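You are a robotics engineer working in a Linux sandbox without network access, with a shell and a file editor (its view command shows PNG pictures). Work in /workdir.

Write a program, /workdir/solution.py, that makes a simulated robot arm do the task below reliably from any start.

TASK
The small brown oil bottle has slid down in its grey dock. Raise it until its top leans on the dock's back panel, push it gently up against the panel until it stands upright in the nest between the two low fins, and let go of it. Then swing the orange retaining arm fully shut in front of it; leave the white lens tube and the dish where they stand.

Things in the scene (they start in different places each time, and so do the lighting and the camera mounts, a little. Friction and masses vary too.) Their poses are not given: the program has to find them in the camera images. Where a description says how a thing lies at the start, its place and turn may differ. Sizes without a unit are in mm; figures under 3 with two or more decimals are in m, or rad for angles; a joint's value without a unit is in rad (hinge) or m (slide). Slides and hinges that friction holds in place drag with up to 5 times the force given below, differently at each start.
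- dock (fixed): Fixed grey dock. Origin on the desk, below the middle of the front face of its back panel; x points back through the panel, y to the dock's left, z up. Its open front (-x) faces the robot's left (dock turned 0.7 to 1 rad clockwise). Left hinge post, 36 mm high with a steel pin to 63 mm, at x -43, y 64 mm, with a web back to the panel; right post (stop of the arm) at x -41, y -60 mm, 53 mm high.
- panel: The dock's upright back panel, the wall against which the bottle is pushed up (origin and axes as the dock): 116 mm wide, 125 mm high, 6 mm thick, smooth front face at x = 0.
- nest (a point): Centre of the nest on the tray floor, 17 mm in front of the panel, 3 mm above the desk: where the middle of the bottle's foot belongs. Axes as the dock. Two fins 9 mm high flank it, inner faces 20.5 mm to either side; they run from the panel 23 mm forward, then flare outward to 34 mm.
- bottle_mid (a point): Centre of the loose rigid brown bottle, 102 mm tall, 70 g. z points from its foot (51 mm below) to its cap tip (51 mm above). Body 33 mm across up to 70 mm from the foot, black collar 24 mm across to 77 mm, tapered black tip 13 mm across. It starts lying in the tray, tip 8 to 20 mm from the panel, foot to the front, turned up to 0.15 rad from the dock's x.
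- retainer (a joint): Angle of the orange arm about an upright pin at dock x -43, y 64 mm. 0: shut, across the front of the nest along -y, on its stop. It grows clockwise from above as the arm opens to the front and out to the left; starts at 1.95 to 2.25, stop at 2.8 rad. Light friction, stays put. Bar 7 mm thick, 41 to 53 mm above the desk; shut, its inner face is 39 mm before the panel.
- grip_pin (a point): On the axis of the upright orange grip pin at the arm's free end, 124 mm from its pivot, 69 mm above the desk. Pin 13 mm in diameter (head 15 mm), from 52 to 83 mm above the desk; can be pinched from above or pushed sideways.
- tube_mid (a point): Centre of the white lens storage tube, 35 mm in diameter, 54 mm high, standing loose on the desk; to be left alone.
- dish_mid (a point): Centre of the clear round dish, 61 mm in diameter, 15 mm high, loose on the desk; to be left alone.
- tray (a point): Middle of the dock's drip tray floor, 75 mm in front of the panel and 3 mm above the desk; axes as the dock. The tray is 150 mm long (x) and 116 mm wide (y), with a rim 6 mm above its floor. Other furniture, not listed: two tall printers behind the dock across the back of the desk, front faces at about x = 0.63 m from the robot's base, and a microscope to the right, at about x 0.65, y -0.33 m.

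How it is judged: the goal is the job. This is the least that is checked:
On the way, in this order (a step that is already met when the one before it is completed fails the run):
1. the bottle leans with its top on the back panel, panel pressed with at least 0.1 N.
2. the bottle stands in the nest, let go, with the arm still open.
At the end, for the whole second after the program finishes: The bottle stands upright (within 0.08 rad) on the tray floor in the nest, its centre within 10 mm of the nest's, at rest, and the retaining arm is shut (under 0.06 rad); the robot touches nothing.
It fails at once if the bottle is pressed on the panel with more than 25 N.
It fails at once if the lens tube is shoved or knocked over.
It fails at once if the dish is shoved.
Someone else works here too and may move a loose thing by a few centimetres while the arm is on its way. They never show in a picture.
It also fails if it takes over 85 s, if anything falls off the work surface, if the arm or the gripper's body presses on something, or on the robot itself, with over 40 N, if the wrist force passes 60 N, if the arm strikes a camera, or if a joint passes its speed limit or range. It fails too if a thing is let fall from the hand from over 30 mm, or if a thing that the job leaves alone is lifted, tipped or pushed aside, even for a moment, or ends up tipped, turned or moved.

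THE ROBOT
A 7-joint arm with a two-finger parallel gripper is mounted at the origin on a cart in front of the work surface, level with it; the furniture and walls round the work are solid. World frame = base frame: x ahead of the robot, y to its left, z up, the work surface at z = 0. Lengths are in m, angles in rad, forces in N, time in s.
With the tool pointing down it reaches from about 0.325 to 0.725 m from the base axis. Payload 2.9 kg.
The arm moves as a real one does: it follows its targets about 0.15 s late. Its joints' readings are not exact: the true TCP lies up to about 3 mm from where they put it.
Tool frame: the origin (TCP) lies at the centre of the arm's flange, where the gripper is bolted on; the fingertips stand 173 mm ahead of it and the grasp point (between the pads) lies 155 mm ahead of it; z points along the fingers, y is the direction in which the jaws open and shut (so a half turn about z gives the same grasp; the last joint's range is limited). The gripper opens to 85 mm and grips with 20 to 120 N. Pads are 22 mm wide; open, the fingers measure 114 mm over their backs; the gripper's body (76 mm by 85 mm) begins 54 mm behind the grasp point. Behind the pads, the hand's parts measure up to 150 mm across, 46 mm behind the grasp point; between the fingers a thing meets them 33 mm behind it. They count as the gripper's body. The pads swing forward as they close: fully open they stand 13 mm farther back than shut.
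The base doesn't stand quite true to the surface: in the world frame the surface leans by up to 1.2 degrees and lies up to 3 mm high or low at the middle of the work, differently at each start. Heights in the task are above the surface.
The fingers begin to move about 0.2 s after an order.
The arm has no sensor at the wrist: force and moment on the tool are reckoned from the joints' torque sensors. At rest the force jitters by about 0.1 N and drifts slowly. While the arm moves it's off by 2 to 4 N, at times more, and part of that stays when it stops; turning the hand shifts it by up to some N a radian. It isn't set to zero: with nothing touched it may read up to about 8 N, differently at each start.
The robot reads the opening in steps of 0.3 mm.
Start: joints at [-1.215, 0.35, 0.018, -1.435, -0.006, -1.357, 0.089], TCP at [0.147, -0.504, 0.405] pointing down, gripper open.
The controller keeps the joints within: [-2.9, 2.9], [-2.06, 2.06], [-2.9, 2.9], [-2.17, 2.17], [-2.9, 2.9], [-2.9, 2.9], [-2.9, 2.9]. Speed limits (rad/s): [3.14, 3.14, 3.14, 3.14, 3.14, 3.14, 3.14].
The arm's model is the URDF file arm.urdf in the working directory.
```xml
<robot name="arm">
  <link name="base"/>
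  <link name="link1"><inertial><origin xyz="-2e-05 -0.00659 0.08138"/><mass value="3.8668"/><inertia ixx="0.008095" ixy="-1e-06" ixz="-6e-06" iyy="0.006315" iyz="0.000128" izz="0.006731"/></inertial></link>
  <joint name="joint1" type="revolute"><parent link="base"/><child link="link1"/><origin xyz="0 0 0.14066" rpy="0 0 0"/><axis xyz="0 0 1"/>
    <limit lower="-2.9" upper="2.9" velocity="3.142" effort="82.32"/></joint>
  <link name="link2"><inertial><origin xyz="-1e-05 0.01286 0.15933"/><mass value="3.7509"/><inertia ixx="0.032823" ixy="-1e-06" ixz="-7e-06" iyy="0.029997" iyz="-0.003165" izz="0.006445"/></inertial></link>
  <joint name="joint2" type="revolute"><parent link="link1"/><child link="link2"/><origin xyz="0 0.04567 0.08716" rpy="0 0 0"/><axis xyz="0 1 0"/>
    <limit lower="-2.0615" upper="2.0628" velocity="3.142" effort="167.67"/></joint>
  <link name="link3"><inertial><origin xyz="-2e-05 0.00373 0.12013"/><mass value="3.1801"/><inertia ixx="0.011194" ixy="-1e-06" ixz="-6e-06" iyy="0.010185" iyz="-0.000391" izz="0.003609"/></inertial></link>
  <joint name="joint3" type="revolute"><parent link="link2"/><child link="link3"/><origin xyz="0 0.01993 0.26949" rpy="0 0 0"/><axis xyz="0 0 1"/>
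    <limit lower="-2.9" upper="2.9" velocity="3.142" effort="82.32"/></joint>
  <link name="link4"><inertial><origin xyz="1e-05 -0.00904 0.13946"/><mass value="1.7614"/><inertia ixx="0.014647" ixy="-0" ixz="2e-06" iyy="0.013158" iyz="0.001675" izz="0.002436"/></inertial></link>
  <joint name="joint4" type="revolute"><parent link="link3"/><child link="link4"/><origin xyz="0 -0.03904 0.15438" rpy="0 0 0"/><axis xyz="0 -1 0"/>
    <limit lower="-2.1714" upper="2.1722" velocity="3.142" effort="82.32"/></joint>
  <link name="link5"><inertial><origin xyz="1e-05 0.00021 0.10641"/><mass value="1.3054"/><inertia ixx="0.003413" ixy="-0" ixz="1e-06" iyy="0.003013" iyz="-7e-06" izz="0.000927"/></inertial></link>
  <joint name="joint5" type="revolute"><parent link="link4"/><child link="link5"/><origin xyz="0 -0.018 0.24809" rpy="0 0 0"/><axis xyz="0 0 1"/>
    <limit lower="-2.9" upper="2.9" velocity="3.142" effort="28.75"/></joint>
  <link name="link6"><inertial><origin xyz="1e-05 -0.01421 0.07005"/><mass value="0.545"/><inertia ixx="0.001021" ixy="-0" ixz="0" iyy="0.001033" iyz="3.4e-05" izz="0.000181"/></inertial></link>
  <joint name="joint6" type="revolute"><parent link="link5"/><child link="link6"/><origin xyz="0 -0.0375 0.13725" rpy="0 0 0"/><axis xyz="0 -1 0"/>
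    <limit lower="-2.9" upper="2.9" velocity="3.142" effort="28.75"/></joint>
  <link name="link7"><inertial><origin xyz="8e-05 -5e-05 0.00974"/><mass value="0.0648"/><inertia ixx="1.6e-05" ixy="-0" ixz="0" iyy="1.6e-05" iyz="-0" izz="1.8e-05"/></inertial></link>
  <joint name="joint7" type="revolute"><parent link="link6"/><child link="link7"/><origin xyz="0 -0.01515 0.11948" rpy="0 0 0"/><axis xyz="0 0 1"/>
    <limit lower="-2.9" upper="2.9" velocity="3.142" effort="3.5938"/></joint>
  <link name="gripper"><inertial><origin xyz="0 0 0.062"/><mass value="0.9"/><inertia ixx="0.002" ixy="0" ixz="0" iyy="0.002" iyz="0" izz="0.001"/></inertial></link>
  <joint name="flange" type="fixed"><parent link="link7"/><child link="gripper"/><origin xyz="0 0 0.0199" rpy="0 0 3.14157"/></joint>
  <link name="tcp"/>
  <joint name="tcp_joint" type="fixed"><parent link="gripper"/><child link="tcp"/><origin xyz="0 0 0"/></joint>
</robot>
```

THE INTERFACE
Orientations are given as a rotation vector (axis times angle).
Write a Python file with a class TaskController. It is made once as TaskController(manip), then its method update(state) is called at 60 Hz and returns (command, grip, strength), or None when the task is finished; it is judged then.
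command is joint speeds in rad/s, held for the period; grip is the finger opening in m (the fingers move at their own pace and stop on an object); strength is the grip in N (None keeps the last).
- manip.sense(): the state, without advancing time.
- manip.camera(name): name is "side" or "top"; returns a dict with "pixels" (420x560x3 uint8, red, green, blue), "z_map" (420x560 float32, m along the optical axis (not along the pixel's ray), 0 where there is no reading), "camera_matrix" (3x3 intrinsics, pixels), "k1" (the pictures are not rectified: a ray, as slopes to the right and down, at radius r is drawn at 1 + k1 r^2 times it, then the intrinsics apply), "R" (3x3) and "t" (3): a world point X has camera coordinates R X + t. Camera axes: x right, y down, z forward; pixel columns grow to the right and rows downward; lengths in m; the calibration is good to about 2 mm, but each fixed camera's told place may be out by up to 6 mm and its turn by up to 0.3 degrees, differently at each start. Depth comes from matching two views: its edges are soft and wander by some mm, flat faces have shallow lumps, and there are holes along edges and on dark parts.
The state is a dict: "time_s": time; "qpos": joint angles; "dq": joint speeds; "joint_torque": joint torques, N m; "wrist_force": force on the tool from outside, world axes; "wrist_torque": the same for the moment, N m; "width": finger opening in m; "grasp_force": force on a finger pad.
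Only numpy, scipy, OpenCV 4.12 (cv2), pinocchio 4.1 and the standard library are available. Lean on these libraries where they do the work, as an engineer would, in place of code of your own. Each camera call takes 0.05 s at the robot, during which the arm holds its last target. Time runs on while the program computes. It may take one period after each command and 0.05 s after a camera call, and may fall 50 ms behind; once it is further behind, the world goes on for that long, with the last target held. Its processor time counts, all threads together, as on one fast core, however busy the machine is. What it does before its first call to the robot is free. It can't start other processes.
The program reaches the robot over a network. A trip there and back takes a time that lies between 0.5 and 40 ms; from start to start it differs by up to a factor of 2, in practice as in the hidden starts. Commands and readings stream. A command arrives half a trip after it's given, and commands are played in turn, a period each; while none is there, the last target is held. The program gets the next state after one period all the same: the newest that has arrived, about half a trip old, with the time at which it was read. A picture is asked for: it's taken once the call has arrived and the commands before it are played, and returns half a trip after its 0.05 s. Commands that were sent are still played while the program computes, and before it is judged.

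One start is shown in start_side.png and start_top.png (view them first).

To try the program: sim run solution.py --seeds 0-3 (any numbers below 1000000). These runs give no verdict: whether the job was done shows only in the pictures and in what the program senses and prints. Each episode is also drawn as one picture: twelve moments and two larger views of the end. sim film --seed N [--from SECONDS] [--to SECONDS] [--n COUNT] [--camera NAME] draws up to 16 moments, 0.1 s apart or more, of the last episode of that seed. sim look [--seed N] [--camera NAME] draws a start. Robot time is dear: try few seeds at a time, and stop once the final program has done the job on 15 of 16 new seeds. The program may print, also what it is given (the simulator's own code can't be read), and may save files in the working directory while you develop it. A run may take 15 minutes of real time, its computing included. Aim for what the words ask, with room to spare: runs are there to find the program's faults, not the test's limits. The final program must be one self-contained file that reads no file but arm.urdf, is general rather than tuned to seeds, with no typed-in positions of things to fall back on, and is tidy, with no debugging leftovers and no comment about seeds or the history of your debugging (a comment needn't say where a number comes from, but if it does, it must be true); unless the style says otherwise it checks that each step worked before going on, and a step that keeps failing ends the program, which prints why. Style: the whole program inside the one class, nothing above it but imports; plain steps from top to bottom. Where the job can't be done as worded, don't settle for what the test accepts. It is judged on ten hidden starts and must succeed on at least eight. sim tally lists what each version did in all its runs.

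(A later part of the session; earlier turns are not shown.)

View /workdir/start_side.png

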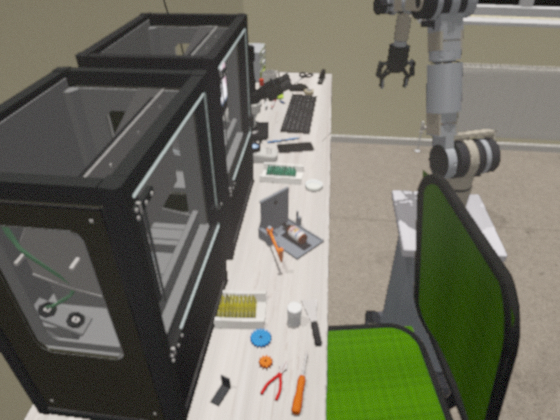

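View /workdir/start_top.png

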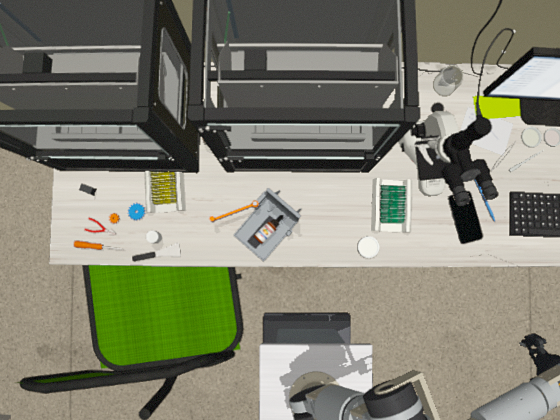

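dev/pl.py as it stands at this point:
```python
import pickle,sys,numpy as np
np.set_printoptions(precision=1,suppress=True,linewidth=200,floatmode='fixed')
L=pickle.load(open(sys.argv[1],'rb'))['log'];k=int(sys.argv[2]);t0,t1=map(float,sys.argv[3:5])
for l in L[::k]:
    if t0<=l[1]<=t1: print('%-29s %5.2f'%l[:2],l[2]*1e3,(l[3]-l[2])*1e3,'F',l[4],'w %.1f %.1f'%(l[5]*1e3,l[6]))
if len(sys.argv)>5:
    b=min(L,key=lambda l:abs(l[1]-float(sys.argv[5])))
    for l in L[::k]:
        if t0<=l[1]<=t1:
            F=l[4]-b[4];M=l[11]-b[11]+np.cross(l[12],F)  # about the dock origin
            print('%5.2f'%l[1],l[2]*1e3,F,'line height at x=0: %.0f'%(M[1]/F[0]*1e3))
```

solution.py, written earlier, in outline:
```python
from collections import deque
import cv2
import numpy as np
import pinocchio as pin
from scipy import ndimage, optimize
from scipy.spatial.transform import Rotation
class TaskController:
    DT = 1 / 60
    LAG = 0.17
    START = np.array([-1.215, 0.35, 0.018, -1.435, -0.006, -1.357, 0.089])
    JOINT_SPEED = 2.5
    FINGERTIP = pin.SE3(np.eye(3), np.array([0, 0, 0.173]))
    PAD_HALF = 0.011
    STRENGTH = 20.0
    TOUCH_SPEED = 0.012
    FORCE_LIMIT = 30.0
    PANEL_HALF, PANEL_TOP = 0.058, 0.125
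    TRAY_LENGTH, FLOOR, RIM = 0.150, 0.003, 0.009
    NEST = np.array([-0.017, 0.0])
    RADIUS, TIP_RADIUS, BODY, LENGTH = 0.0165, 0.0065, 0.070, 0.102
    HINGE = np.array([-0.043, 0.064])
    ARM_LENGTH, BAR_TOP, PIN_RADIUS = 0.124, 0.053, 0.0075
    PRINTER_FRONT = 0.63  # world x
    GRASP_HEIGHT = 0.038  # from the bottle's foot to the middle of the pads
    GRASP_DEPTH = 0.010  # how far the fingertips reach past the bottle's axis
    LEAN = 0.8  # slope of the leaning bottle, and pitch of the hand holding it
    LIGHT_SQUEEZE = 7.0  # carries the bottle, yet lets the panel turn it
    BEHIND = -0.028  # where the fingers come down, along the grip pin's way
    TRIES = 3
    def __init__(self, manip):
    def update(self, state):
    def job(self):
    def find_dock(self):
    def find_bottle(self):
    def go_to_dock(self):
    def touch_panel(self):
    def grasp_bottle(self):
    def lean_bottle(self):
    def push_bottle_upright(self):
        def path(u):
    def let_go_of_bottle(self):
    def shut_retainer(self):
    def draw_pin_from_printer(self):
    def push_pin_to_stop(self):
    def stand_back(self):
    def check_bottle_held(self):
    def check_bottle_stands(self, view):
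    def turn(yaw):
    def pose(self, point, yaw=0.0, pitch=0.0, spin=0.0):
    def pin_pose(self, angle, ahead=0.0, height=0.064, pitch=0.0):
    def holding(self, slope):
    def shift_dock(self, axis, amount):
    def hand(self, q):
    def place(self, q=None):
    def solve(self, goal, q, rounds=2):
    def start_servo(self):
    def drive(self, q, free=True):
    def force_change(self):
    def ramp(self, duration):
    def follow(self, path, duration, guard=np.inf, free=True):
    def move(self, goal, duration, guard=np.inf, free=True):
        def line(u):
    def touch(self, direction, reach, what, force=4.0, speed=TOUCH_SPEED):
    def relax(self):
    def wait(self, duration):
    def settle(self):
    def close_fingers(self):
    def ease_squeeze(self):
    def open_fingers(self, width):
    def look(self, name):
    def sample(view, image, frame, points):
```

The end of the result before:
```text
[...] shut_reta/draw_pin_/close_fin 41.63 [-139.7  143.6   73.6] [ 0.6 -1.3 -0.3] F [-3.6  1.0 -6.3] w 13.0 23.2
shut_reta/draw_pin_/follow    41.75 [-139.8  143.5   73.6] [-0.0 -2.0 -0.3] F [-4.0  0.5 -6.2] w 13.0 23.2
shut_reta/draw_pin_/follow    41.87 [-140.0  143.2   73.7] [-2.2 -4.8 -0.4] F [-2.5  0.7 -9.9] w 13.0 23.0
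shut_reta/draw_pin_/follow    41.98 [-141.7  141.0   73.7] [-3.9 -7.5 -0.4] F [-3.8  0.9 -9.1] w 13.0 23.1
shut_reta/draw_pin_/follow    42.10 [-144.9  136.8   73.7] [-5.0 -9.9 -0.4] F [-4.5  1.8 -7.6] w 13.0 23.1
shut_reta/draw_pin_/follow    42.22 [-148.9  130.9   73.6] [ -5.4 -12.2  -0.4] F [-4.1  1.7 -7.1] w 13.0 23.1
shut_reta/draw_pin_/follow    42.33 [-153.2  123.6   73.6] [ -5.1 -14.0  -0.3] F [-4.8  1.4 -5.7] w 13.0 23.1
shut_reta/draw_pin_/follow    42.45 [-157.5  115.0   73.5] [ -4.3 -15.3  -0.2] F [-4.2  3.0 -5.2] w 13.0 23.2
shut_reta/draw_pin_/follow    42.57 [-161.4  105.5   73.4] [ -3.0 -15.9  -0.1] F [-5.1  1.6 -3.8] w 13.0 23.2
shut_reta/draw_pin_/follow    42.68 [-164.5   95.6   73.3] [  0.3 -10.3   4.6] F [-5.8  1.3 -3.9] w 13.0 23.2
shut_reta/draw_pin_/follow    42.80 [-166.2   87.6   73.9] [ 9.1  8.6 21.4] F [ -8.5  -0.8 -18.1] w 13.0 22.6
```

```bash
cd /workdir; python3 - <<'E'
import pickle,numpy as np
np.set_printoptions(precision=2,suppress=True,linewidth=200)
L=pickle.load(open('data/run_600_0.pkl','rb'))['log']
for l in L[::40]+L[-30::5]: print('%-30s %.1f'%l[:2],l[10])
E
python3 dev/pl.py data/run_600_0.pkl 6 9.3 10.4 9.0 | tail -11
```

```text
go_to_doc                      0.0 [-1.21  0.35  0.02 -1.44 -0.01 -1.36  0.09]
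go_to_doc                      1.1 [-1.08  0.26  0.06 -1.54 -0.02 -1.35 -0.19]
go_to_doc                      1.8 [-0.77  0.15  0.14 -1.68 -0.06 -1.32 -0.81]
go_to_doc                      2.5 [-0.44  0.24  0.23 -1.61 -0.09 -1.29 -1.5 ]
go_to_doc                      3.1 [-0.21  0.42  0.3  -1.46 -0.12 -1.27 -1.96]
touch_pan/move/follow          3.8 [-0.13  0.47  0.24 -1.45 -0.1  -1.23 -2.05]
touch_pan/touch/settle         4.5 [-0.09  0.5   0.18 -1.47 -0.07 -1.17 -2.07]
touch_pan/touch                5.1 [-0.05  0.51  0.13 -1.47 -0.05 -1.15 -2.09]
touch_pan/move/follow          5.8 [-0.03  0.51  0.1  -1.47 -0.03 -1.16 -2.09]
touch_pan/move/follow          6.5 [ 0.18  0.43 -0.02 -1.62 -0.21 -0.99 -1.89]
touch_pan/move/follow          7.1 [ 0.42  0.43 -0.13 -1.8  -0.53 -0.83 -1.51]
touch_pan/move/follow          7.8 [ 0.66  0.56 -0.28 -1.96 -1.01 -0.77 -0.92]
touch_pan/touch/settle         8.4 [ 0.66  0.56 -0.28 -1.96 -1.01 -0.77 -0.92]
touch_pan/touch                9.1 [ 0.58  0.54 -0.21 -1.97 -1.06 -0.79 -0.9 ]
touch_pan/touch                9.8 [ 0.52  0.53 -0.15 -1.97 -1.1  -0.8  -0.89]
touch_pan/move/follow          10.4 [ 0.5   0.52 -0.11 -1.98 -1.11 -0.82 -0.88]
touch_pan/move/follow          11.1 [ 0.54  0.5  -0.14 -2.02 -1.11 -0.81 -0.37]
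touch_pan/move/follow          11.8 [ 0.6   0.47 -0.23 -2.1  -1.13 -0.76  0.68]
touch_pan/move/follow          12.4 [ 0.49  0.47 -0.18 -2.09 -1.19 -0.74  0.73]
touch_pan/touch                13.1 [ 0.46  0.47 -0.15 -2.09 -1.2  -0.75  0.73]
touch_pan/touch                13.8 [ 0.42  0.47 -0.1  -2.07 -1.21 -0.77  0.73]
touch_pan/move/follow          14.4 [ 0.42  0.44 -0.08 -2.12 -1.23 -0.78  0.76]
grasp_bot/move/follow          15.1 [ 0.48  0.4  -0.04 -2.12 -1.15 -0.85  0.74]
grasp_bot/move/follow          15.8 [ 0.28  0.3   0.07 -2.1  -0.86 -0.6  -0.18]
grasp_bot/move/follow          16.4 [-0.09  0.41  0.38 -1.77 -0.25 -0.89 -1.53]
grasp_bot/settle               17.1 [-0.07  0.49  0.37 -1.63 -0.18 -1.05 -1.79]
grasp_bot/move/follow          18.0 [-0.    0.51  0.28 -1.62 -0.14 -1.01 -1.82]
grasp_bot/move/follow          18.6 [ 0.07  0.59  0.18 -1.64 -0.11 -0.91 -1.85]
grasp_bot/settle               19.3 [ 0.1   0.62  0.14 -1.64 -0.09 -0.87 -1.86]
lean_bott/move/follow          20.0 [ 0.11  0.61  0.13 -1.64 -0.08 -0.88 -1.87]
lean_bott/move/follow          20.6 [ 0.2   0.6   0.05 -1.66 -0.11 -0.85 -1.82]
lean_bott/move/follow          21.3 [ 0.54  0.62 -0.2  -1.78 -0.45 -0.7  -1.43]
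lean_bott/move/follow          22.0 [ 0.81  0.75 -0.42 -1.86 -0.81 -0.66 -0.97]
lean_bott/touch/settle         22.6 [ 0.81  0.77 -0.41 -1.87 -0.89 -0.68 -0.89]
lean_bott/touch                23.3 [ 0.76  0.74 -0.34 -1.89 -0.97 -0.71 -0.83]
lean_bott/touch                24.0 [ 0.7   0.73 -0.26 -1.9  -1.04 -0.74 -0.78]
lean_bott/move/follow          24.6 [ 0.66  0.71 -0.21 -1.91 -1.07 -0.76 -0.76]
lean_bott/touch                25.3 [ 0.64  0.71 -0.19 -1.91 -1.08 -0.77 -0.76]
lean_bott/touch                26.0 [ 0.59  0.69 -0.14 -1.92 -1.12 -0.79 -0.74]
lean_bott/touch                26.6 [ 0.55  0.69 -0.11 -1.93 -1.15 -0.8  -0.73]
lean_bott/ease_sque            27.3 [ 0.55  0.69 -0.11 -1.93 -1.15 -0.8  -0.73]
lean_bott/wait                 28.0 [ 0.54  0.69 -0.09 -1.93 -1.17 -0.81 -0.72]
push_bott/push_bott/follow     28.6 [ 0.52  0.68 -0.07 -1.93 -1.18 -0.82 -0.72]
push_bott/push_bott/follow     29.3 [ 0.5   0.67 -0.05 -1.93 -1.19 -0.83 -0.73]
push_bott/push_bott/follow     30.0 [ 0.47  0.67 -0.04 -1.93 -1.2  -0.83 -0.73]
push_bott/push_bott/follow     30.6 [ 0.45  0.67 -0.03 -1.93 -1.22 -0.82 -0.74]
push_bott/push_bott/follow     31.3 [ 0.43  0.67 -0.03 -1.93 -1.23 -0.82 -0.73]
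push_bott/push_bott/follow     32.0 [ 0.42  0.67 -0.02 -1.93 -1.24 -0.82 -0.73]
push_bott/push_bott/wait       32.6 [ 0.41  0.67 -0.02 -1.93 -1.24 -0.82 -0.73]
let_go_of/move/follow          33.3 [ 0.41  0.68 -0.01 -1.93 -1.25 -0.82 -0.72]
let_go_of/wait                 34.0 [ 0.41  0.68 -0.01 -1.93 -1.25 -0.82 -0.71]
let_go_of/move/follow          34.6 [ 0.42  0.66 -0.   -1.94 -1.23 -0.84 -0.73]
let_go_of/move/follow          35.3 [ 0.48  0.55  0.04 -1.94 -1.11 -0.94 -0.81]
let_go_of/move/follow          36.0 [ 0.34  0.48  0.14 -1.72 -0.64 -1.05 -1.  ]
let_go_of/move/follow          36.6 [ 0.14  0.45  0.17 -1.47 -0.07 -1.21 -1.06]
shut_reta/draw_pin_/move       37.5 [ 0.2   0.42  0.07 -1.54  0.01 -1.05 -0.84]
shut_reta/draw_pin_/move       38.1 [ 0.63  0.45 -0.27 -1.76 -0.06 -0.48  0.21]
shut_reta/draw_pin_/move       38.8 [ 0.92  0.6  -0.52 -1.77 -0.16 -0.33  0.78]
shut_reta/draw_pin_/settle     39.5 [ 0.85  0.66 -0.46 -1.76 -0.22 -0.26  0.84]
shut_reta/draw_pin_/settle     40.1 [ 0.85  0.66 -0.46 -1.76 -0.22 -0.26  0.84]
shut_reta/draw_pin_/move       40.8 [ 0.8   0.66 -0.42 -1.75 -0.29 -0.27  0.89]
shut_reta/draw_pin_/close_fin  41.5 [ 0.79  0.65 -0.41 -1.75 -0.32 -0.27  0.91]
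shut_reta/draw_pin_/follow     42.1 [ 0.68  0.55 -0.29 -1.87 -0.4  -0.17  0.77]
shut_reta/draw_pin_/follow     42.8 [-0.19  0.33  0.57 -2.12 -0.43 -0.09  0.19]
shut_reta/draw_pin_/follow     42.4 [ 0.48  0.45 -0.09 -1.99 -0.45 -0.1   0.6 ]
shut_reta/draw_pin_/follow     42.5 [ 0.37  0.42  0.02 -2.03 -0.46 -0.09  0.53]
shut_reta/draw_pin_/follow     42.5 [ 0.25  0.39  0.14 -2.07 -0.47 -0.08  0.45]
shut_reta/draw_pin_/follow     42.6 [ 0.1   0.36  0.28 -2.11 -0.48 -0.08  0.38]
shut_reta/draw_pin_/follow     42.7 [-0.05  0.34  0.43 -2.12 -0.47 -0.08  0.29]
shut_reta/draw_pin_/follow     42.8 [-0.19  0.33  0.57 -2.12 -0.43 -0.09  0.19]
 9.35 [-13.6 -40.6  99.6] [-0.1 -0.3 -0.1] line height at x=0: 446
 9.45 [-12.5 -40.5  99.7] [-0.2 -0.7  0.1] line height at x=0: 205
 9.55 [-11.3 -40.5  99.7] [-0.2 -1.0  0.2] line height at x=0: 115
 9.65 [-10.1 -40.5  99.7] [-0.2 -0.8  0.6] line height at x=0: -127
 9.75 [ -8.9 -40.5  99.7] [-0.4 -0.7  0.7] line height at x=0: -28
 9.85 [ -7.7 -40.5  99.7] [-0.5 -0.8  0.4] line height at x=0: 153
 9.95 [ -6.5 -40.5  99.7] [-0.6 -0.8  0.0] line height at x=0: 269
10.05 [ -5.3 -40.5  99.7] [-0.5 -0.8  0.3] line height at x=0: 184
10.15 [ -4.9 -40.4  99.6] [-6.9 -3.4  3.8] line height at x=0: 115
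10.25 [ -7.8 -40.4  99.6] [-10.6  -5.5   5.9] line height at x=0: 108
10.35 [ -7.9 -40.4  99.6] [-9.2 -4.8  5.3] line height at x=0: 112
```

```bash
cd /workdir; cat > dev/reach.py <<'E'
import sys; sys.path.insert(0,'.')
import numpy as np, pinocchio as pin
from scipy.optimize import least_squares
from solution import TaskController
np.set_printoptions(precision=2,suppress=True,linewidth=200)
c=TaskController(None)
def ik(T,q3,q0):
    def f(x):
        q=np.insert(x,2,q3); return pin.log6(c.hand(q).actInv(T)).vector
    r=least_squares(f,np.delete(q0,2)); return np.insert(r.x,2,q3)
for dx,dy,yaw in((.527,-.05,-.7),(.515,-.05,-1),(.53,.03,-.8),(.55,0,-.85),(.57,.05,-.85),(.52,.15,-1)):
    c.dock=pin.SE3(c.turn(yaw),np.array([dx,dy,0]));print('dock',dx,dy,yaw)
    for name,p,pitch in(('lean46',[-.052,0,.04],.8),('lean30',[-.06,0,.04],.52),('end46',[-.012,0,.04],.8),('end37',[-.012,0,.04],.65),('ytouch46',[-.02,-.085,.1],.8),('ytouch25',[-.02,-.085,.1],.44)):
        q=np.array([.5,.6,0,-1.9,-1,-.8,-.8]);o=[]
        for q3 in(0,-.4,-.8,-1.2,-1.5):
            q=ik(c.pose(p,pitch=pitch),q3,q);o.append(str(q[[0,1,3,4]]))
        q=ik(c.pose(p,pitch=pitch),0,np.array([.5,.6,0,-1.9,2,.8,-.8+3.14]))
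        print('  %-9s'%name,*o,'flip',q)
E
python3 dev/reach.py
```

```text
dock 0.527 -0.05 -0.7
  lean46    [ 0.32  0.44 -2.41 -1.82] [ 0.67  0.52 -2.35 -1.83] [ 0.98  0.7  -2.3  -1.94] [ 1.28  1.23 -2.27 -1.1 ] [ 1.27  1.69 -2.28 -1.13] flip [ 0.34  0.44  0.   -2.14  1.68  0.67  2.31]
  lean30    [ 0.27  0.35 -2.29 -1.18] [ 0.64  0.45 -2.22 -0.9 ] [ 0.99  0.69 -2.06  0.08] [ 1.12  1.04 -1.92  1.05] [ 1.11  1.39 -1.9   1.46] flip [ 0.12  0.35  0.   -2.07  2.29  0.51  1.53]
  end46     [ 0.22  0.46 -2.35 -1.89] [ 0.55  0.55 -2.29 -1.92] [ 0.85  0.72 -2.23 -2.15] [ 1.16  1.26 -2.21 -1.03] [ 1.15  1.69 -2.22 -1.08] flip [ 0.25  0.46  0.   -2.09  1.64  0.63  2.26]
  end37     [ 0.18  0.42 -2.29 -1.6 ] [ 0.53  0.51 -2.23 -1.51] [ 0.89  0.74 -2.18 -1.05] [ 1.05  1.08 -2.16 -1.45] [ 1.06  1.52 -2.15 -1.28] flip [ 0.13  0.42  0.   -2.03  1.98  0.51  1.82]
  ytouch46  [ 0.06  0.18 -2.51 -1.91] [ 0.43  0.26 -2.45 -1.93] [ 0.78  0.39 -2.4  -2.02] [ 1.03  0.56 -2.26 -3.05] [ 1.35  0.6  -2.34 -2.54] flip [ 0.09  0.18  0.   -2.25  1.71  0.54  2.03]
  ytouch25  [ 0.05  0.17 -2.23 -0.65] [ 0.42  0.26 -2.15 -0.45] [ 0.76  0.44 -2.05  0.02] [ 0.92  0.77 -1.93  0.8 ] [ 0.9   1.11 -1.89  1.27] flip [-0.21  0.16  0.   -2.1   2.72  0.52  0.82]
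dock 0.515 -0.05 -1
  lean46    [ 0.48  0.53 -2.22 -1.29] [ 0.82  0.64 -2.15 -1.1 ] [ 1.15  0.9  -2.06 -0.51] [ 1.29  1.32 -1.88  0.7 ] [ 1.28  1.64 -1.83  1.22] flip [ 0.39  0.53  0.   -1.97  1.99  0.88  2.27]
  lean30    [ 0.38  0.43 -2.14 -0.9 ] [ 0.72  0.54 -2.06 -0.61] [ 1.01  0.78 -1.93  0.03] [ 1.14  1.13 -1.81  0.82] [ 1.13  1.45 -1.78  1.25] flip [ 0.21  0.43  0.   -1.95  2.37  0.73  1.79]
  end46     [ 0.37  0.54 -2.2  -1.37] [ 0.71  0.64 -2.14 -1.19] [ 1.04  0.91 -2.05 -0.6 ] [ 1.19  1.32 -1.86  0.75] [ 1.18  1.63 -1.81  1.28] flip [ 0.3   0.54  0.   -1.95  1.95  0.84  2.22]
  end37     [ 0.31  0.48 -2.16 -1.17] [ 0.66  0.59 -2.09 -0.92] [ 0.97  0.84 -1.96 -0.19] [ 1.1   1.21 -1.81  0.82] [ 1.09  1.52 -1.78  1.29] flip [ 0.2   0.48  0.   -1.93  2.15  0.74  1.96]
  ytouch46  [ 0.35  0.26 -2.41 -1.32] [ 0.72  0.35 -2.35 -1.23] [ 1.08  0.55 -2.29 -0.98] [ 1.12  0.93 -2.31 -2.04] [ 1.27  1.23 -2.27 -1.86] flip [ 0.25  0.26  0.   -2.15  1.98  0.83  2.12]
  ytouch25  [ 0.18  0.18 -2.22 -0.68] [ 0.55  0.27 -2.15 -0.52] [ 0.88  0.45 -2.06 -0.15] [ 1.05  0.81 -1.94  0.59] [ 1.02  1.16 -1.89  1.1 ] flip [-0.06  0.18  0.   -2.07  2.58  0.71  1.34]
dock 0.53 0.03 -0.8
  lean46    [ 0.6   0.53 -2.22 -1.36] [ 0.95  0.63 -2.16 -1.18] [ 1.28  0.9  -2.07 -0.6 ] [ 1.43  1.32 -1.88  0.75] [ 1.41  1.63 -1.83  1.27] flip [ 0.52  0.53  0.   -1.97  1.95  0.85  2.25]
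  lean30    [ 0.51  0.43 -2.14 -0.93] [ 0.85  0.55 -2.05 -0.62] [ 1.14  0.78 -1.92  0.05] [ 1.27  1.13 -1.8   0.85] [ 1.26  1.44 -1.77  1.28] flip [ 0.34  0.43  0.   -1.94  2.36  0.7   1.73]
  end46     [ 0.5   0.54 -2.2  -1.44] [ 0.84  0.64 -2.14 -1.27] [ 1.17  0.9  -2.05 -0.68] [ 1.32  1.31 -1.85  0.8 ] [ 1.31  1.62 -1.8   1.32] flip [ 0.44  0.54  0.   -1.94  1.92  0.8   2.2 ]
  end37     [ 0.44  0.49 -2.15 -1.22] [ 0.79  0.6  -2.08 -0.96] [ 1.1   0.85 -1.95 -0.18] [ 1.23  1.21 -1.8   0.86] [ 1.22  1.51 -1.76  1.32] flip [ 0.33  0.49  0.   -1.91  2.14  0.71  1.91]
  ytouch46  [ 0.46  0.26 -2.4  -1.4 ] [ 0.82  0.35 -2.34 -1.31] [ 1.18  0.55 -2.29 -1.08] [ 1.26  0.9  -2.3  -1.99] [ 1.38  1.27 -2.27 -1.69] flip [ 0.37  0.26  0.   -2.15  1.94  0.79  2.09]
  ytouch25  [ 0.31  0.2  -2.2  -0.68] [ 0.67  0.29 -2.12 -0.5 ] [ 1.    0.48 -2.03 -0.1 ] [ 1.16  0.82 -1.91  0.64] [ 1.14  1.17 -1.86  1.13] flip [ 0.07  0.2   0.   -2.05  2.6   0.68  1.26]
dock 0.55 0 -0.85
  lean46    [ 0.52  0.55 -2.18 -1.36] [ 0.86  0.66 -2.12 -1.18] [ 1.18  0.92 -2.02 -0.56] [ 1.33  1.32 -1.84  0.75] [ 1.32  1.63 -1.79  1.27] flip [ 0.45  0.55  0.   -1.93  1.96  0.84  2.21]
  lean30    [ 0.43  0.46 -2.09 -0.91] [ 0.77  0.58 -2.   -0.59] [ 1.05  0.81 -1.87  0.09] [ 1.17  1.15 -1.75  0.86] [ 1.17  1.45 -1.72  1.28] flip [ 0.27  0.46  0.   -1.89  2.38  0.7   1.7 ]
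  end46     [ 0.42  0.56 -2.15 -1.43] [ 0.76  0.67 -2.09 -1.26] [ 1.08  0.93 -2.   -0.62] [ 1.22  1.32 -1.8   0.8 ] [ 1.21  1.62 -1.76  1.31] flip [ 0.36  0.56  0.   -1.89  1.92  0.8   2.16]
  end37     [ 0.37  0.51 -2.1  -1.2 ] [ 0.71  0.62 -2.03 -0.93] [ 1.01  0.87 -1.9  -0.12] [ 1.13  1.22 -1.75  0.87] [ 1.13  1.52 -1.72  1.32] flip [ 0.26  0.51  0.   -1.87  2.15  0.71  1.87]
  ytouch46  [ 0.37  0.29 -2.36 -1.41] [ 0.74  0.38 -2.3  -1.32] [ 1.09  0.58 -2.24 -1.06] [ 1.16  0.75 -2.09 -3.14] [ 1.28  1.3  -2.22 -1.66] flip [ 0.29  0.29  0.   -2.1   1.94  0.78  2.06]
  ytouch25  [ 0.24  0.24 -2.15 -0.67] [ 0.59  0.33 -2.07 -0.46] [ 0.9   0.52 -1.97 -0.03] [ 1.05  0.86 -1.85  0.69] [ 1.04  1.19 -1.81  1.15] flip [ 0.01  0.23  0.   -2.    2.61  0.69  1.24]
dock 0.57 0.05 -0.85
  lean46    [ 0.61  0.61 -2.05 -1.23] [ 0.93  0.72 -1.98 -0.99] [ 1.22  0.98 -1.87 -0.36] [ 1.35  1.35 -1.72  0.65] [ 1.34  1.63 -1.67  1.15] flip [ 0.52  0.61  0.   -1.8   2.04  0.91  2.16]
  lean30    [ 0.52  0.53 -1.97 -0.83] [ 0.84  0.64 -1.87 -0.49] [ 1.09  0.87 -1.75  0.13] [ 1.2   1.19 -1.64  0.82] [ 1.2   1.47 -1.61  1.22] flip [ 0.36  0.52  0.   -1.78  2.42  0.78  1.72]
  end46     [ 0.51  0.62 -2.03 -1.29] [ 0.84  0.73 -1.96 -1.05] [ 1.13  0.99 -1.85 -0.38] [ 1.25  1.35 -1.69  0.69] [ 1.24  1.63 -1.65  1.19] flip [ 0.44  0.62  0.   -1.78  2.01  0.86  2.12]
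  end37     [ 0.46  0.57 -1.98 -1.08] [ 0.79  0.69 -1.9  -0.76] [ 1.06  0.93 -1.77 -0.06] [ 1.17  1.26 -1.65  0.79] [ 1.16  1.53 -1.61  1.23] flip [ 0.35  0.57  0.   -1.76  2.22  0.78  1.87]
  ytouch46  [ 0.49  0.36 -2.25 -1.28] [ 0.85  0.46 -2.19 -1.14] [ 1.18  0.68 -2.12 -0.76] [ 1.35  1.11 -1.94  0.47] [ 1.33  1.44 -1.87  1.12] flip [ 0.39  0.36  0.   -2.    2.02  0.85  2.06]
  ytouch25  [ 0.34  0.3  -2.06 -0.64] [ 0.69  0.4  -1.98 -0.42] [ 0.97  0.59 -1.88  0.02] [ 1.11  0.92 -1.77  0.68] [ 1.1   1.23 -1.73  1.12] flip [ 0.13  0.29  0.   -1.91  2.6   0.76  1.35]
dock 0.52 0.15 -1
  lean46    [ 0.85  0.71 -1.82 -0.89] [ 1.14  0.83 -1.73 -0.6 ] [ 1.37  1.07 -1.63 -0.12] [ 1.47  1.39 -1.53  0.5 ] [ 1.46  1.65 -1.48  0.91] flip [ 0.72  0.71  0.   -1.61  2.26  1.17  2.23]
  lean30    [ 0.75  0.6  -1.81 -0.65] [ 1.04  0.72 -1.71 -0.34] [ 1.27  0.94 -1.61  0.14] [ 1.37  1.25 -1.52  0.7 ] [ 1.36  1.5  -1.48  1.07] flip [ 0.59  0.6   0.   -1.65  2.51  1.    1.97]
  end46     [ 0.77  0.7  -1.85 -0.95] [ 1.07  0.82 -1.76 -0.65] [ 1.3   1.06 -1.66 -0.15] [ 1.41  1.39 -1.55  0.51] [ 1.4   1.65 -1.5   0.94] flip [ 0.65  0.7   0.   -1.63  2.22  1.12  2.2 ]
  end37     [ 0.71  0.64 -1.84 -0.82] [ 1.01  0.76 -1.75 -0.51] [ 1.24  0.99 -1.64 -0.  ] [ 1.35  1.31 -1.54  0.62] [ 1.34  1.56 -1.5   1.02] flip [ 0.57  0.64  0.   -1.65  2.35  1.02  2.05]
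  ytouch46  [ 0.83  0.45 -2.07 -0.9 ] [ 1.16  0.57 -2.   -0.71] [ 1.44  0.79 -1.91 -0.34] [ 1.58  1.18 -1.8   0.34] [ 1.56  1.5  -1.74  0.83] flip [ 0.68  0.45  0.   -1.86  2.24  1.14  2.21]
  ytouch25  [ 0.65  0.32 -2.01 -0.56] [ 0.98  0.43 -1.93 -0.37] [ 1.26  0.62 -1.84 -0.01] [ 1.4   0.96 -1.75  0.55] [ 1.38  1.27 -1.7   0.97] flip [ 0.44  0.32  0.   -1.87  2.6   0.96  1.76]
```

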